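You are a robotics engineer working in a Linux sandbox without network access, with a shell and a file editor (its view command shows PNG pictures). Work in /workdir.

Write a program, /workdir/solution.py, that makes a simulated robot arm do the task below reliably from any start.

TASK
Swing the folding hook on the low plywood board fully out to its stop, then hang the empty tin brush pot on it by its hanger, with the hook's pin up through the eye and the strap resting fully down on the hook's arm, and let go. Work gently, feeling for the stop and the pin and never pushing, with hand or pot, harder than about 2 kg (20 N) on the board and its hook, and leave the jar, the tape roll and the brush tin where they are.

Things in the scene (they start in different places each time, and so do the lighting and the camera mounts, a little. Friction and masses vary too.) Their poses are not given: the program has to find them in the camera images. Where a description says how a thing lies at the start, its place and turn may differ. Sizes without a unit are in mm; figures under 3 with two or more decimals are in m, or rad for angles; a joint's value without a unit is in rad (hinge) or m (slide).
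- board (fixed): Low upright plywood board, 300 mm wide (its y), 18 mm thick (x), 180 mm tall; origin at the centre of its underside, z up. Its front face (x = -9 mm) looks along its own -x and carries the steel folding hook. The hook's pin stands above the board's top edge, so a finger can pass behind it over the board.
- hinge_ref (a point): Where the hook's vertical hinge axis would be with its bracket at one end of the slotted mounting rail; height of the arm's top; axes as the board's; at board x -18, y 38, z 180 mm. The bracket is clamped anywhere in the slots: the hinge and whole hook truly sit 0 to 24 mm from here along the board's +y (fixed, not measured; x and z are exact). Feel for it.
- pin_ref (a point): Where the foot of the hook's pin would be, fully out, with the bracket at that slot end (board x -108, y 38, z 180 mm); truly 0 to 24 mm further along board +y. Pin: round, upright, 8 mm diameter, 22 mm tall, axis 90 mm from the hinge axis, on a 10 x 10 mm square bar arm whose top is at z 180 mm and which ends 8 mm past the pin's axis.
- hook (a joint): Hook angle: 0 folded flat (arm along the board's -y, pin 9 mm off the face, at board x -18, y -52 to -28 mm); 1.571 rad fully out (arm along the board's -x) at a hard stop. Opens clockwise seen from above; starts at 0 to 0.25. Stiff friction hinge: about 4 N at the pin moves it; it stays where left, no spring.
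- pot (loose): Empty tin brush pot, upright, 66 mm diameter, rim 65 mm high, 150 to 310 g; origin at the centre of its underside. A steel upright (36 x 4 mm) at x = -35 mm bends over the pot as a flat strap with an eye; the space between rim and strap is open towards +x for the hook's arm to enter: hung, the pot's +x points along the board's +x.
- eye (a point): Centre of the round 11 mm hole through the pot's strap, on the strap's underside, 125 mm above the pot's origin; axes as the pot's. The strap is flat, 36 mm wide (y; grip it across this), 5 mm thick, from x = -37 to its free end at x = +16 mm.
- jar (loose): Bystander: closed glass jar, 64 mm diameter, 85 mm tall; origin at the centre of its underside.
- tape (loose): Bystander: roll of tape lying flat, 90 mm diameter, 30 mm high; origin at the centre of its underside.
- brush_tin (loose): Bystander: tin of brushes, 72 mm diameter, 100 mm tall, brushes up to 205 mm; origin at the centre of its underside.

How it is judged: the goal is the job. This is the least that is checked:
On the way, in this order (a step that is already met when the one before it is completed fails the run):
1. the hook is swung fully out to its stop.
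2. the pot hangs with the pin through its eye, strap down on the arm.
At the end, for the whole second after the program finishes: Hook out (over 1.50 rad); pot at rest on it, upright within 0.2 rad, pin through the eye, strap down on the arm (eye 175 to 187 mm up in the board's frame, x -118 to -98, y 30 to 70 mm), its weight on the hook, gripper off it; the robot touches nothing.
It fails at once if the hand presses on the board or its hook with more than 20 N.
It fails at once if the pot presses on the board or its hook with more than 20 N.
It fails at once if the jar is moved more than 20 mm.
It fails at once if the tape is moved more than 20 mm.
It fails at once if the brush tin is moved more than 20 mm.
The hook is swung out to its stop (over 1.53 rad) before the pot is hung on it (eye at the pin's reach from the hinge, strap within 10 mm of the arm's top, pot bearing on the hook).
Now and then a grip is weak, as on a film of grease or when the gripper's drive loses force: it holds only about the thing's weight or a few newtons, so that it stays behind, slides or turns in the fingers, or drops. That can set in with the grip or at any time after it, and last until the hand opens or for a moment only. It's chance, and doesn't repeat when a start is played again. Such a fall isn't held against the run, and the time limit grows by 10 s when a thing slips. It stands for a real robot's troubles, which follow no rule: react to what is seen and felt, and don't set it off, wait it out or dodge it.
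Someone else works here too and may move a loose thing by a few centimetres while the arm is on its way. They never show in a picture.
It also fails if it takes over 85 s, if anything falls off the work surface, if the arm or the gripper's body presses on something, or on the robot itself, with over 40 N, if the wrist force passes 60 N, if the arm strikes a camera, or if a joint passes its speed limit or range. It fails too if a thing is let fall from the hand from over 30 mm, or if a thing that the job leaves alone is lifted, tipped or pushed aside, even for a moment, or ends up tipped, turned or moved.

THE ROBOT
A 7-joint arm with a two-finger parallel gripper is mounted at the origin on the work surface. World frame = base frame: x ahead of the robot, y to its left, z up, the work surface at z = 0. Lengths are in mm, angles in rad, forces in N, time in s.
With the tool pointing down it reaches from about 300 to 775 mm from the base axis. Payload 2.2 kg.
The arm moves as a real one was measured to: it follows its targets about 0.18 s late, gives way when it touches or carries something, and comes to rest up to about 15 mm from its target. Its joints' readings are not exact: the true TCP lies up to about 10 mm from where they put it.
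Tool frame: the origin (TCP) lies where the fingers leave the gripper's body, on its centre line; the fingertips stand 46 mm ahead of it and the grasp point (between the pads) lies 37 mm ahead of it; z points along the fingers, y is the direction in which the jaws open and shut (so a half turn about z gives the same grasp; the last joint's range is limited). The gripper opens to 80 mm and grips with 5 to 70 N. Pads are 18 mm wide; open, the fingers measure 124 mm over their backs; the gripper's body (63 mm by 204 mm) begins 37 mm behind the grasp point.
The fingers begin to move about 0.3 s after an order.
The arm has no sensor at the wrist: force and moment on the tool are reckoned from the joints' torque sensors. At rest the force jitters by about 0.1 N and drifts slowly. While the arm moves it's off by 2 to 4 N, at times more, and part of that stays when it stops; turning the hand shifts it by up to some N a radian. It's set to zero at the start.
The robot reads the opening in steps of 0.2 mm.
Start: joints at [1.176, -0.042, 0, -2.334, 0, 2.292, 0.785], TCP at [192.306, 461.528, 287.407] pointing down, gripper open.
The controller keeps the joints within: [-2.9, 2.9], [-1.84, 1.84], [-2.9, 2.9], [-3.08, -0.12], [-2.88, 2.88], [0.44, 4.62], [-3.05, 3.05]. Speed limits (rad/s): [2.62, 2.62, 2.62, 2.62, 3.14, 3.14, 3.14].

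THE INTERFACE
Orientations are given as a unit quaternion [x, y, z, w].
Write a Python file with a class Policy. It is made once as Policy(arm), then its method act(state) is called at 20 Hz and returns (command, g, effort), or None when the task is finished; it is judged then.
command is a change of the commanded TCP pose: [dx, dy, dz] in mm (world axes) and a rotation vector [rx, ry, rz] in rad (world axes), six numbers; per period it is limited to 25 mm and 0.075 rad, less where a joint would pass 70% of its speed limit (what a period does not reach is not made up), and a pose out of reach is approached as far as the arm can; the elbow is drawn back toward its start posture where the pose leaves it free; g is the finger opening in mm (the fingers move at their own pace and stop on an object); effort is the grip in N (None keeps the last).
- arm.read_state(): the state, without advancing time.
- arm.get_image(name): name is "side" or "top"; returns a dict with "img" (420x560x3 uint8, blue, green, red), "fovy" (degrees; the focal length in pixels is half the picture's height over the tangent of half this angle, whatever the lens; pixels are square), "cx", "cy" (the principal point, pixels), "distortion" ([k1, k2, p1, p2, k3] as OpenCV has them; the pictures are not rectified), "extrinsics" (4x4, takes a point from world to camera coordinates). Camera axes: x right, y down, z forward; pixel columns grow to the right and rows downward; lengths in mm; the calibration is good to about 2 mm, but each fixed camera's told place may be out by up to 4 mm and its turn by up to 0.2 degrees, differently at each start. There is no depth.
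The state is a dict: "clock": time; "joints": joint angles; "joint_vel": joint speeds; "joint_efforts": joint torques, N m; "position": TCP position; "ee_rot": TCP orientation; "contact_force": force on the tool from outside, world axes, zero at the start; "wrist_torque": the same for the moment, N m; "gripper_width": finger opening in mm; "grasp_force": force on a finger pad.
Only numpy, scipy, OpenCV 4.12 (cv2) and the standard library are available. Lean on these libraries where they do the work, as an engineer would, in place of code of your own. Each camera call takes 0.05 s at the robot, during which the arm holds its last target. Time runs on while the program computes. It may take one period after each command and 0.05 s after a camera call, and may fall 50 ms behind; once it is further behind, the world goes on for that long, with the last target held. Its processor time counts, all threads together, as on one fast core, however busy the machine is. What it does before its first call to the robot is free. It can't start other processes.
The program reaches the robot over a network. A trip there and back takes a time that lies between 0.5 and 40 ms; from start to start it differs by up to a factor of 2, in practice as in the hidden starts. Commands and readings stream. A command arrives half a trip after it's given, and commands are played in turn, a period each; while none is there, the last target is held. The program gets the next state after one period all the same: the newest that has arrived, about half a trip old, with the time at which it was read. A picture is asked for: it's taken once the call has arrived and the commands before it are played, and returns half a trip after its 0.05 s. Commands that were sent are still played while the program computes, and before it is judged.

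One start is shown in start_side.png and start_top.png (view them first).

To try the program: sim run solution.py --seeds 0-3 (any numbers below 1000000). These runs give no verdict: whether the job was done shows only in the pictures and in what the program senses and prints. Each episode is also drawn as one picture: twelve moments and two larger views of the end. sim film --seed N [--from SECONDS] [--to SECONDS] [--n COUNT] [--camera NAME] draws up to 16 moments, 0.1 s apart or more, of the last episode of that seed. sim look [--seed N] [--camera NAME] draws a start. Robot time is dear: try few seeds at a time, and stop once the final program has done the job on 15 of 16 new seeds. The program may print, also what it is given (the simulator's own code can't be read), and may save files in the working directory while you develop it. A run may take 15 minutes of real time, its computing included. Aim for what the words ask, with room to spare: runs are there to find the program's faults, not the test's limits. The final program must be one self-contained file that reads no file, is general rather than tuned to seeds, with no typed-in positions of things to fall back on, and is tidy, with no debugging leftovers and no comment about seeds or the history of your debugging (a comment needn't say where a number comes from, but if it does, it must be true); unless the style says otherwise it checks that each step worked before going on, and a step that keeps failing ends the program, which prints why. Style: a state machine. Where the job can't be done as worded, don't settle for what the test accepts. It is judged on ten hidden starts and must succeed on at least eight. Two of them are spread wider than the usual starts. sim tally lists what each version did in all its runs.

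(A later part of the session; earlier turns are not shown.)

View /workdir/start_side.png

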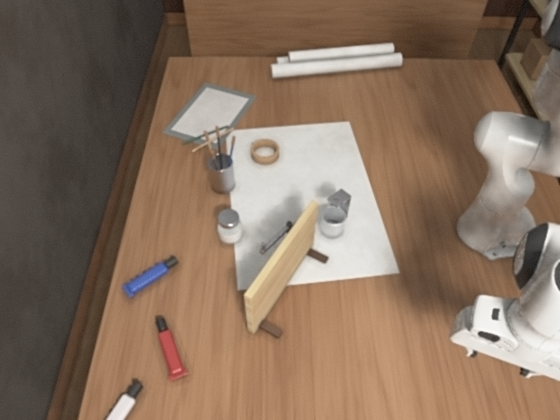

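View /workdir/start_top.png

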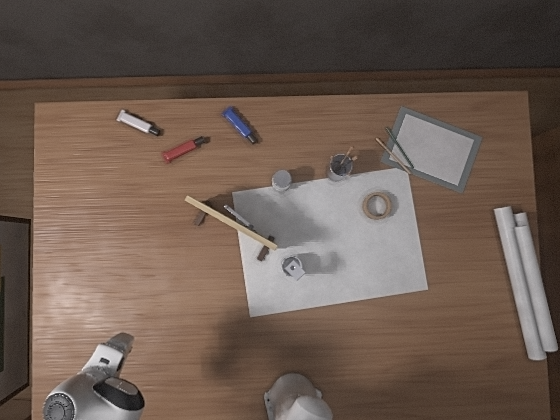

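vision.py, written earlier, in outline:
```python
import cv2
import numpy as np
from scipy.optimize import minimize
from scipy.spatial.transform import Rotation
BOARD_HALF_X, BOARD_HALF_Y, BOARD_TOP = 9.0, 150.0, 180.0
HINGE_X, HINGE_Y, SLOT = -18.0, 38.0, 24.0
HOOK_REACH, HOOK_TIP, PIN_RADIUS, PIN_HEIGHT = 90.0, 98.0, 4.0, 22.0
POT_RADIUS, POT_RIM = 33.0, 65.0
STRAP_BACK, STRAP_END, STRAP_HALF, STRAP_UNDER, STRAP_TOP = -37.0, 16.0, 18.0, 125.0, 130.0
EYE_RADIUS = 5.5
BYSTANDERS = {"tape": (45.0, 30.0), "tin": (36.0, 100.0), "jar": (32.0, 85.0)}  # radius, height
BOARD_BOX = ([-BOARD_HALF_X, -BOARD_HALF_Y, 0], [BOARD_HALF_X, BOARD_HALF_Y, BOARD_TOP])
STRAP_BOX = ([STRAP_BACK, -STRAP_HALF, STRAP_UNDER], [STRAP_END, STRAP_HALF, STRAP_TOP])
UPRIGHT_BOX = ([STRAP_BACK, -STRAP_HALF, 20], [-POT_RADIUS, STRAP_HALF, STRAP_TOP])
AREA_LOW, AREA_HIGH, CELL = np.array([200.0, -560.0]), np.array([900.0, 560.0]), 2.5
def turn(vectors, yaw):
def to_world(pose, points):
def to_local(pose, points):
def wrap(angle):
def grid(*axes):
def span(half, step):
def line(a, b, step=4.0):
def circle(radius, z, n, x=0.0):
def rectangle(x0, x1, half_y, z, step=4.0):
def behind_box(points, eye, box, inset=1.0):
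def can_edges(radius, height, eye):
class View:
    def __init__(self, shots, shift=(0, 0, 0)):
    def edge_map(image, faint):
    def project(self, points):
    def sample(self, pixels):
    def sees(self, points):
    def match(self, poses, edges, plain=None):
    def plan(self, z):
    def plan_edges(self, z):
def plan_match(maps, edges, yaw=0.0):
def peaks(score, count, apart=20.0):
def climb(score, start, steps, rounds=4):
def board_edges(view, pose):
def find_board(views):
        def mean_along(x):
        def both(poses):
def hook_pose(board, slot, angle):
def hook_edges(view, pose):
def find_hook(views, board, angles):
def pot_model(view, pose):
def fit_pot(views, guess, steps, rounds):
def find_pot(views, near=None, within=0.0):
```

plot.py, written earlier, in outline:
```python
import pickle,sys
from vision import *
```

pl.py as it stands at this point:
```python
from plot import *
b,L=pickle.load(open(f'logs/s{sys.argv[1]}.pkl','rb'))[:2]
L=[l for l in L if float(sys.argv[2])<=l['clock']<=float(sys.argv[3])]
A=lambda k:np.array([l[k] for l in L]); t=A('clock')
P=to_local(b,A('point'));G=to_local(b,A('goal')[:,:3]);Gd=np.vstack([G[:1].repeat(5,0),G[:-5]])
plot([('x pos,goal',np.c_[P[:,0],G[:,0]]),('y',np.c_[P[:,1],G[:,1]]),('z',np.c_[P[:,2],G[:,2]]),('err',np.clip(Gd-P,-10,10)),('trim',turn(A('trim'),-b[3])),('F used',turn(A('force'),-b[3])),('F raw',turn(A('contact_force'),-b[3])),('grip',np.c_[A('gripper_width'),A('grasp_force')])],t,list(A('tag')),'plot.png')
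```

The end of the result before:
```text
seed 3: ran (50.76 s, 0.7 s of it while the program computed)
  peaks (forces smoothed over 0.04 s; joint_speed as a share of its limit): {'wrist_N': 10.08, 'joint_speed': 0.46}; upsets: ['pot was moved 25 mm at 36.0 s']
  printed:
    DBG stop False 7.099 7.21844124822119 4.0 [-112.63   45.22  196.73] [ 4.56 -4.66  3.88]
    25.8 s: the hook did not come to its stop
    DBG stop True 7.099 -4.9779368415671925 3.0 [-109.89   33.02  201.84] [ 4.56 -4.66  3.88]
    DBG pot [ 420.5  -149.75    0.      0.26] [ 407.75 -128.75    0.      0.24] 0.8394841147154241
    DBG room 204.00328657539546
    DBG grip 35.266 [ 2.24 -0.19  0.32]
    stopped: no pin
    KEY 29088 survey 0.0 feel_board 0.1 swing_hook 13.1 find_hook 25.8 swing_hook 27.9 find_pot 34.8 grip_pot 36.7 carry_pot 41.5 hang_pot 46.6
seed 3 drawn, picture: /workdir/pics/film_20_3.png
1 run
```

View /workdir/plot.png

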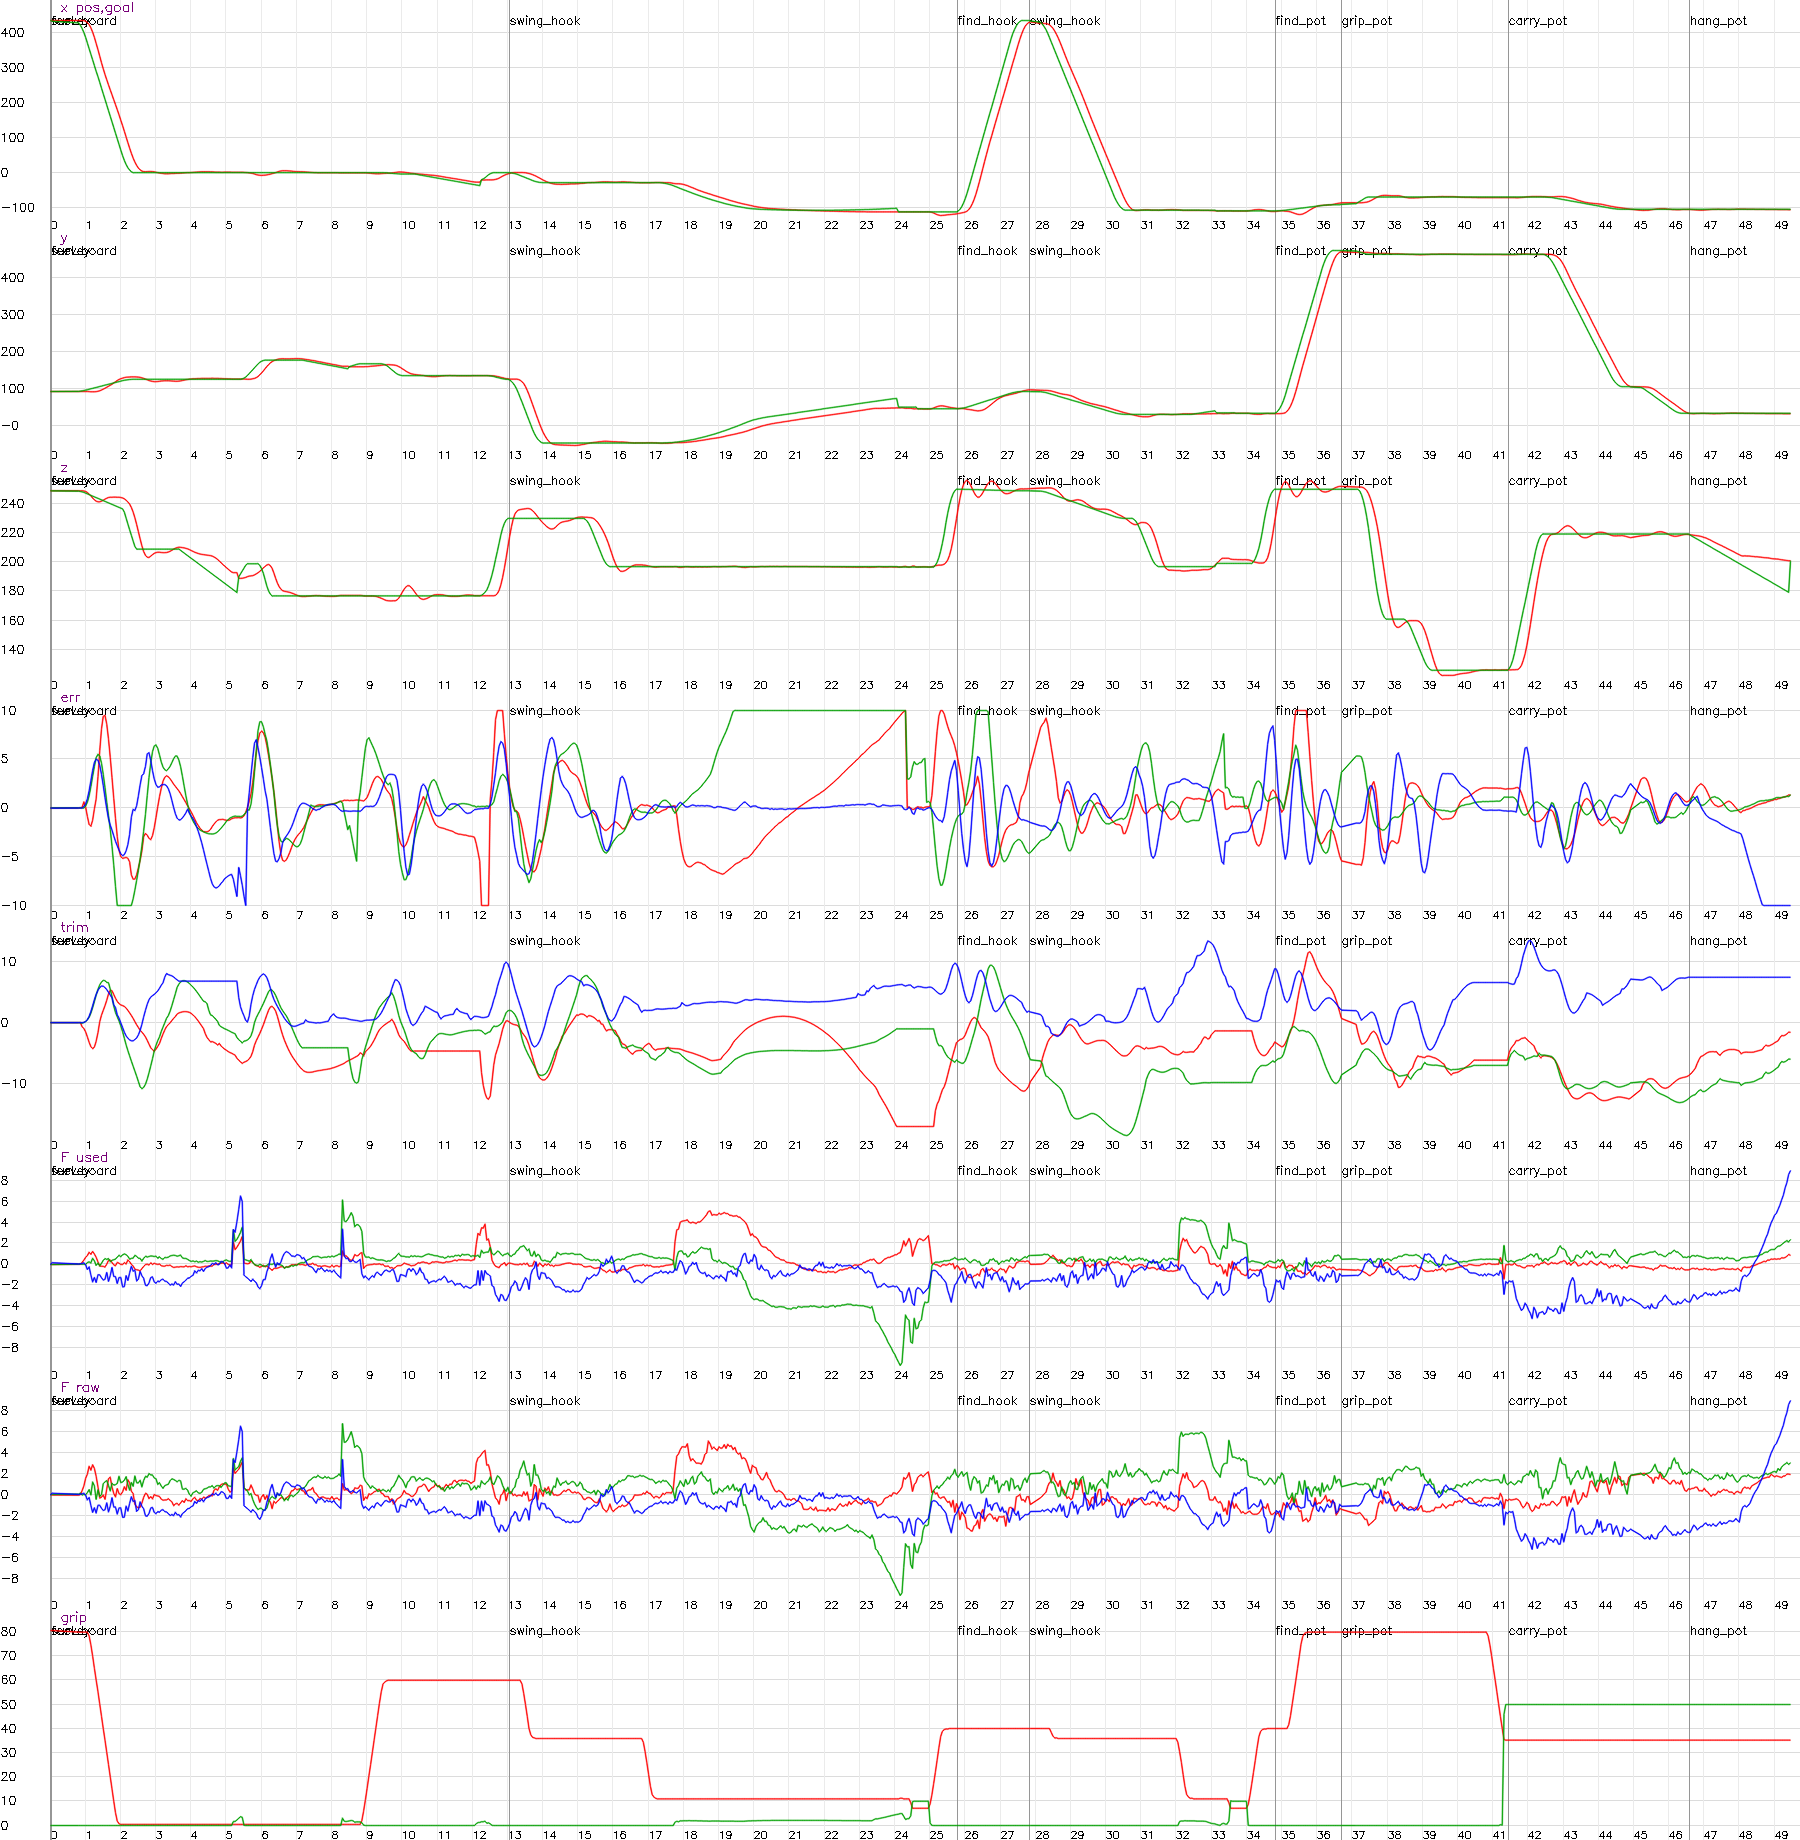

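```bash
cd /workdir; sim film --seed 3 --from 44 --to 50.7 --n 8 --camera side; cat > shots.py <<'E'
import pickle,sys
from vision import *
b,L,S,sc,sh=pickle.load(open(f'logs/s{sys.argv[1]}.pkl','rb'))
T=[]
for t,n,d in S[::2]:
    im=d['img'].copy();cv2.putText(im,'%.1f'%t,(5,20),0,.7,(0,255,255),2);T.append(cv2.resize(im[60:380,100:440],None,fx=1.5,fy=1.5,interpolation=cv2.INTER_CUBIC)); cv2.putText(T[-1],'%.1f'%t,(5,20),0,.7,(0,255,255),2)
T+=[T[0]*0]*(-len(T)%4)
cv2.imwrite('z.png',np.vstack([np.hstack(T[i:i+4]) for i in range(0,len(T),4)]))
E
python3 shots.py 3; ls -t pics | head -3
```

View /workdir/z.png

View /workdir/pics/film_20_3.png

```text
picture: /workdir/pics/part_0_3.png
part_0_3.png
film_20_3.png
film_19_3.png
```

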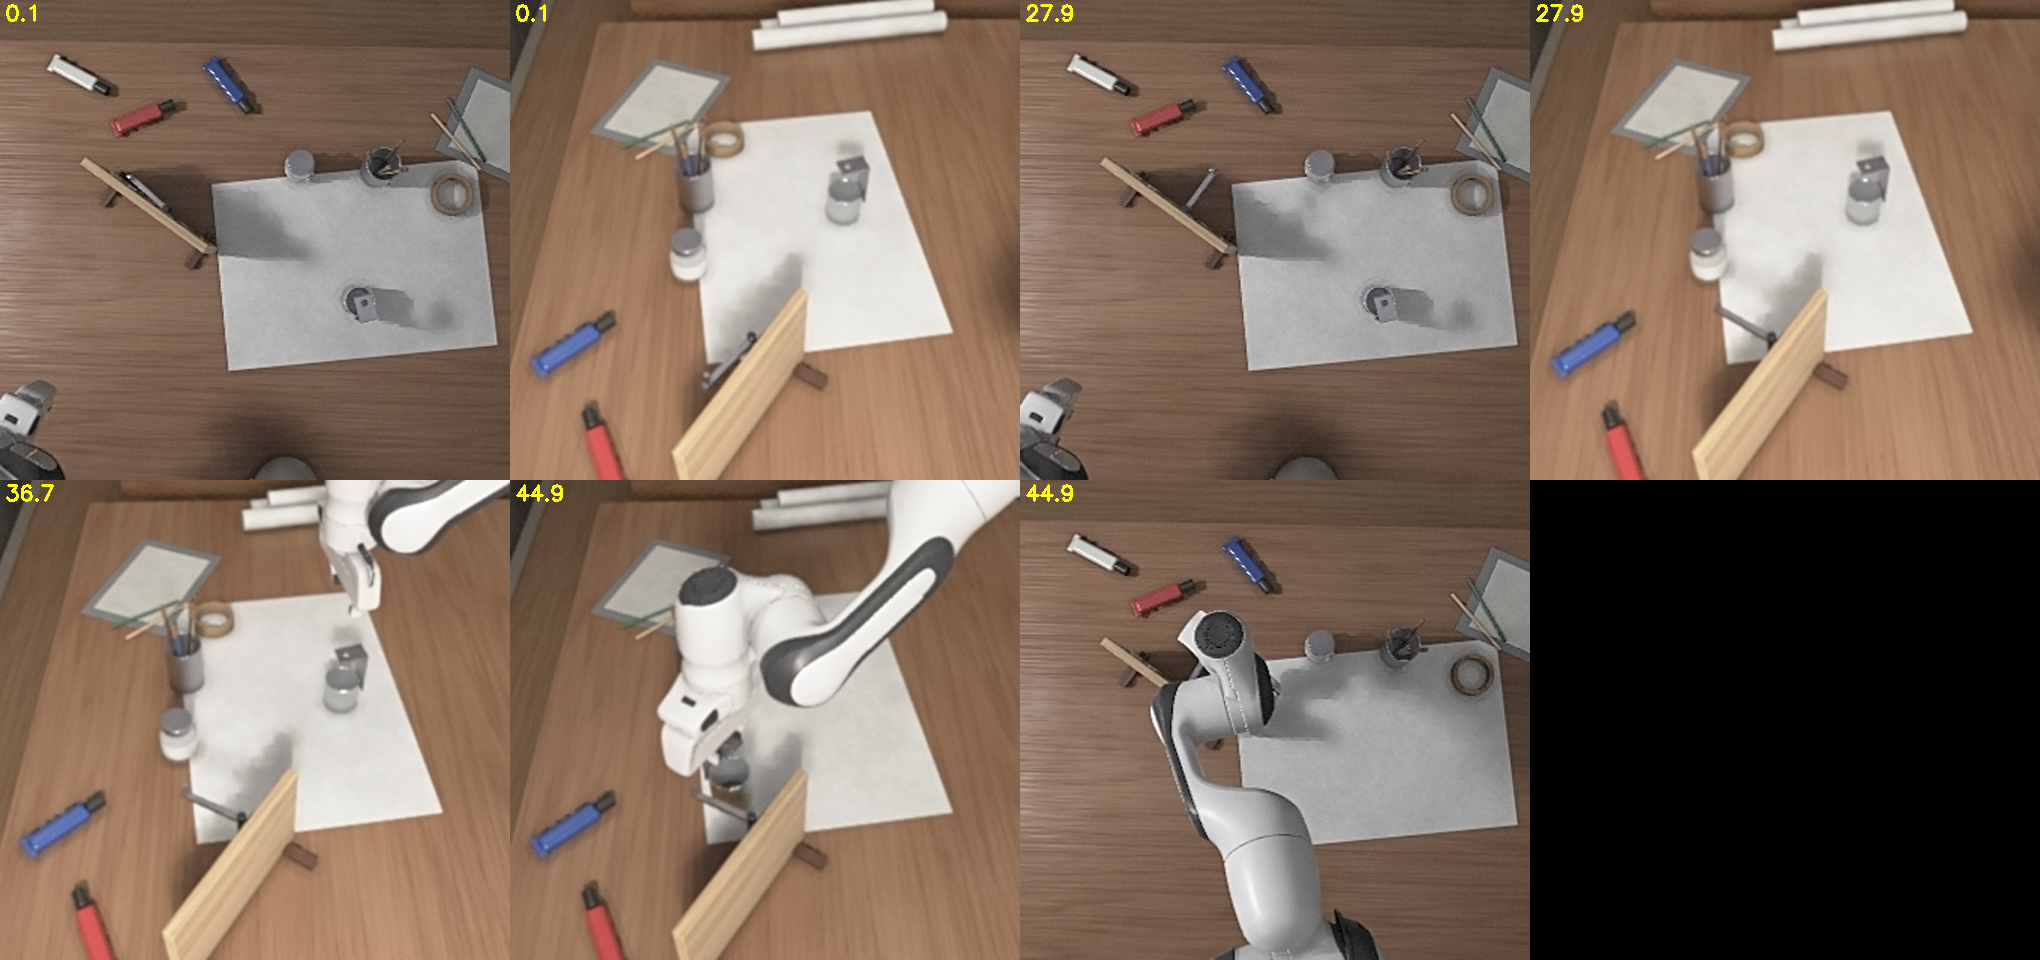

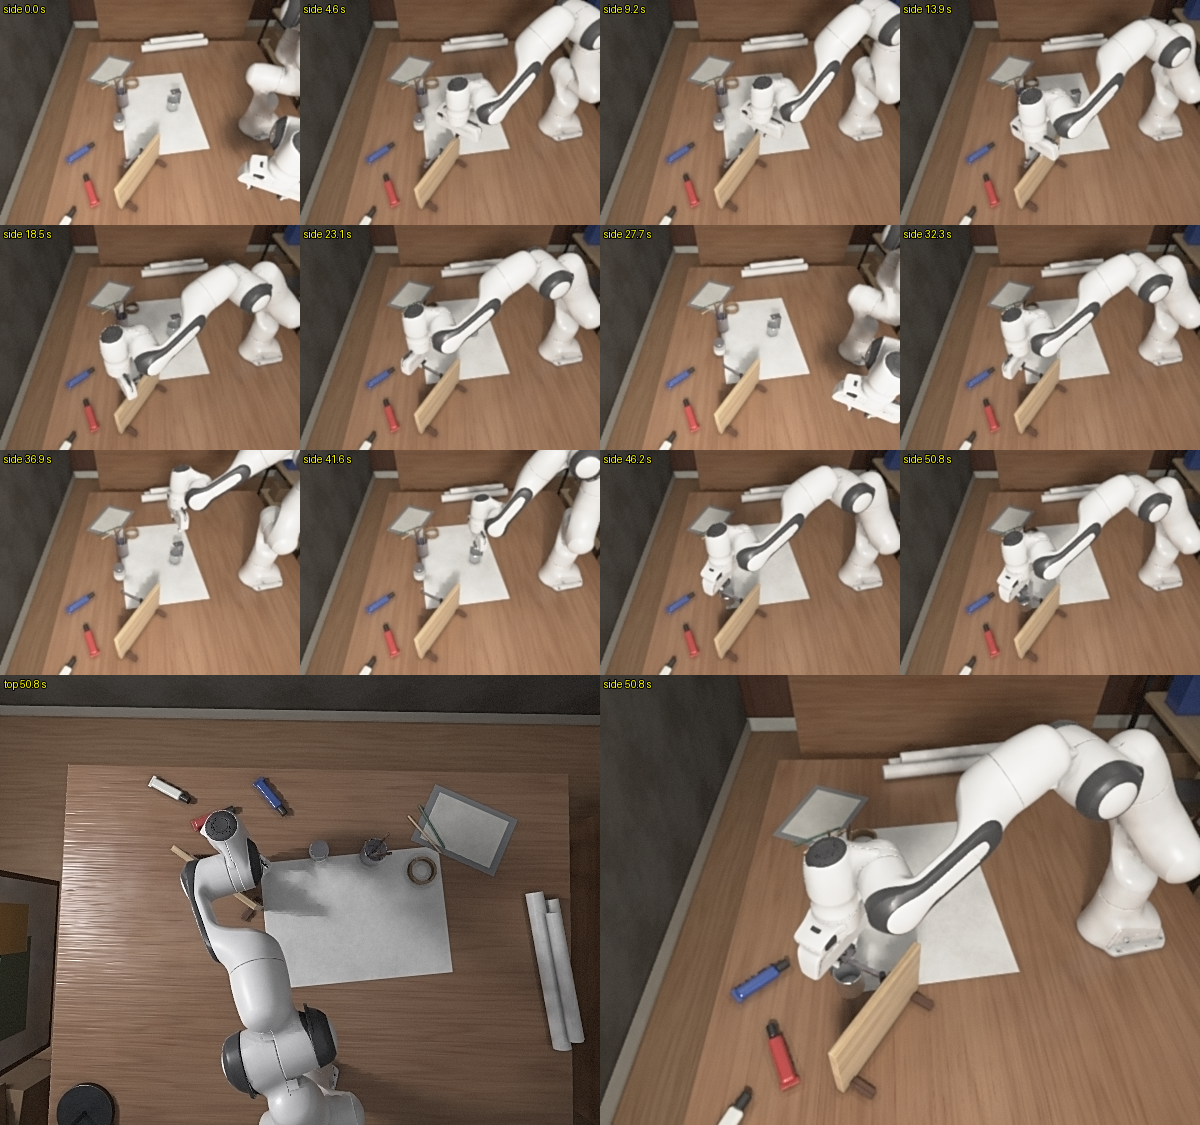

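```bash
cd /workdir; cat > fit.py <<'E'
from plot import *
from scipy.optimize import least_squares
np.set_printoptions(precision=3,suppress=True)
b,L=pickle.load(open('logs/s3.pkl','rb'))[:2]
A=lambda k:np.array([l[k] for l in L]); t=A('clock')
P=A('point');U=A('goal')[:,:3]+A('trim');F=A('force')
def cyl(p): return np.c_[np.hypot(p[:,0],p[:,1]),np.arctan2(p[:,1],p[:,0])*650,p[:,2]]
P,U=cyl(P),cyl(U)
segs=[(12.6,17),(25.3,27.8),(28.4,31.8),(34.3,36.6),(37.3,41),(41.6,44.8),(45.3,47.9)]
def simu(par,u,x0,v0):
    d,w,z,f,s=par;x,v=x0,v0;out=[]
    n=len(u)-10;tt=np.arange(n*10)/10+10-d;uu=np.interp(tt,np.arange(len(u)),u)
    for k in range(n*10):
        if k%10==0: out.append(x)
        v+=.005*(w*w*(uu[k]-x-s)-2*z*w*v);v=np.sign(v)*max(abs(v)-.005*w*w*f,0);x+=.005*v
    return np.array(out)
S=[]
for ax in range(3):
    def res(par):
        r=[]
        for a,c in segs:
            i,j=np.searchsorted(t,[a,c]);r.append(simu(par,U[i-10:j,ax],P[i,ax],(P[i+1,ax]-P[i-1,ax])*10)-P[i:j,ax])
        return np.concatenate(r)
    o=least_squares(res,[3,10,.7,2,0],diff_step=1e-2,loss='soft_l1');print(ax,o.x,o.fun.std());S.append(o.fun)
E
python3 fit.py; python3 pl.py 3 44 50
```

View /workdir/plot.png

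```text
0 [1.302 6.527 0.664 7.079 7.083] 3.250470097657667
1 [ 2.529 10.255  0.448  1.738  1.276] 4.322435959912688
2 [ 3.475 14.381  0.722  2.532  4.117] 2.2511882780483243
scipy/optimize/_lsq/least_squares.py:235: RuntimeWarning: overflow encountered in square
  z = (f / f_scale) ** 2
```

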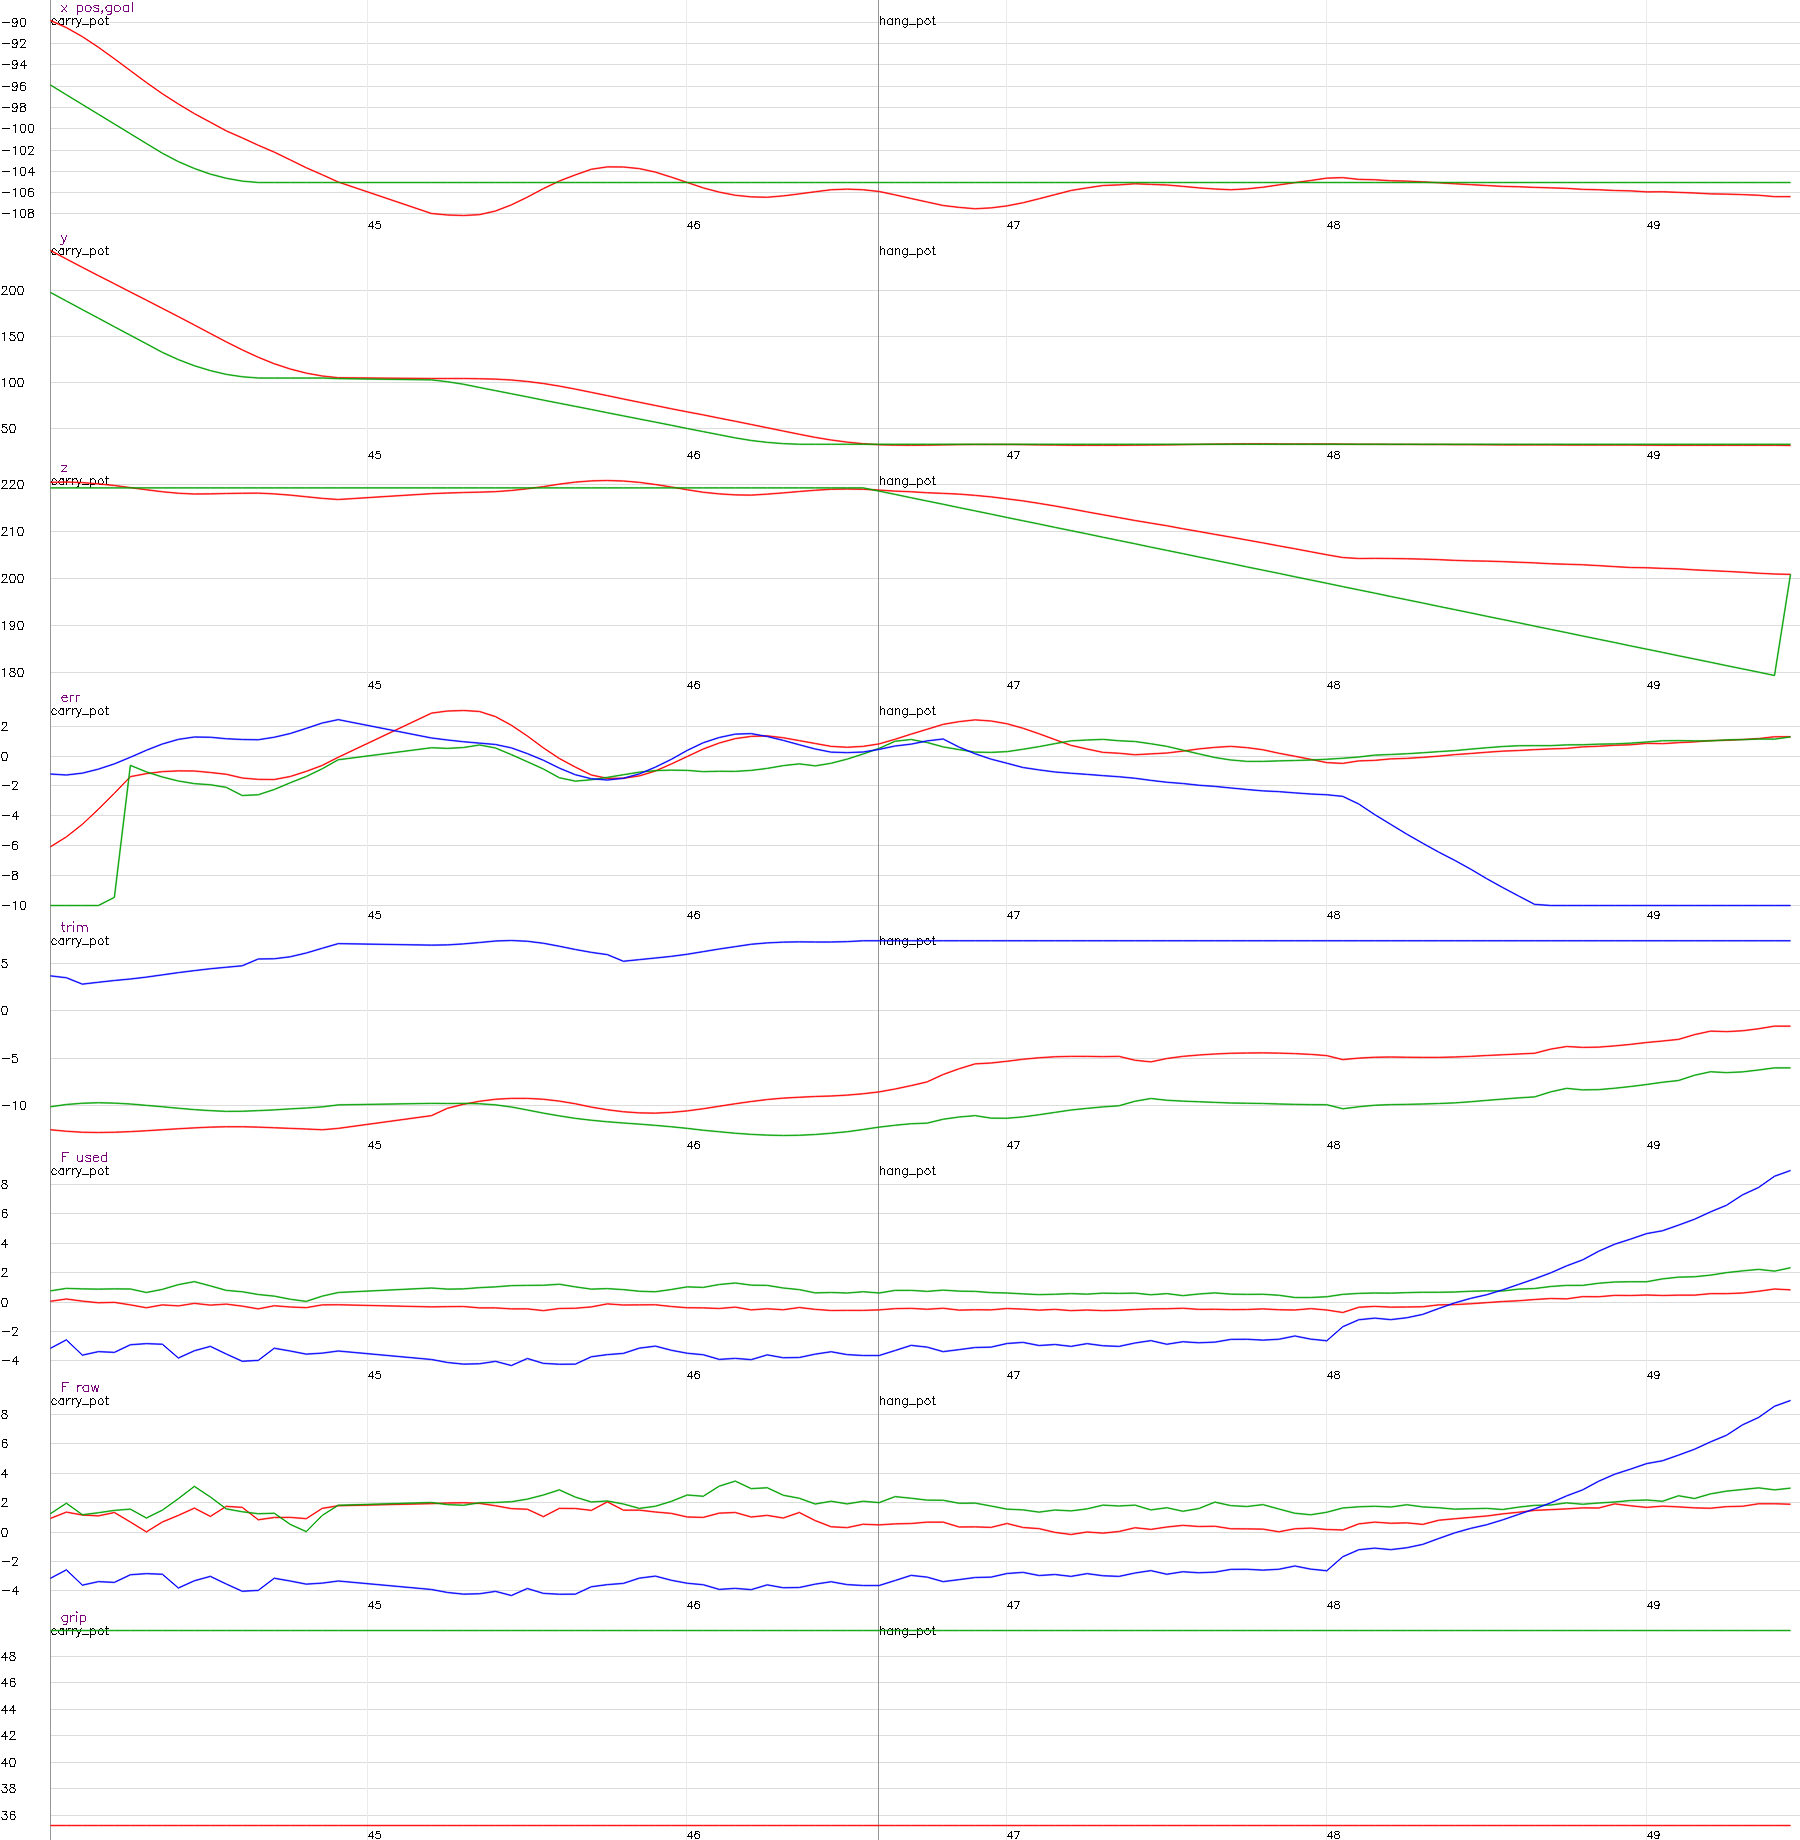

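View /workdir/pics/part_0_3.png

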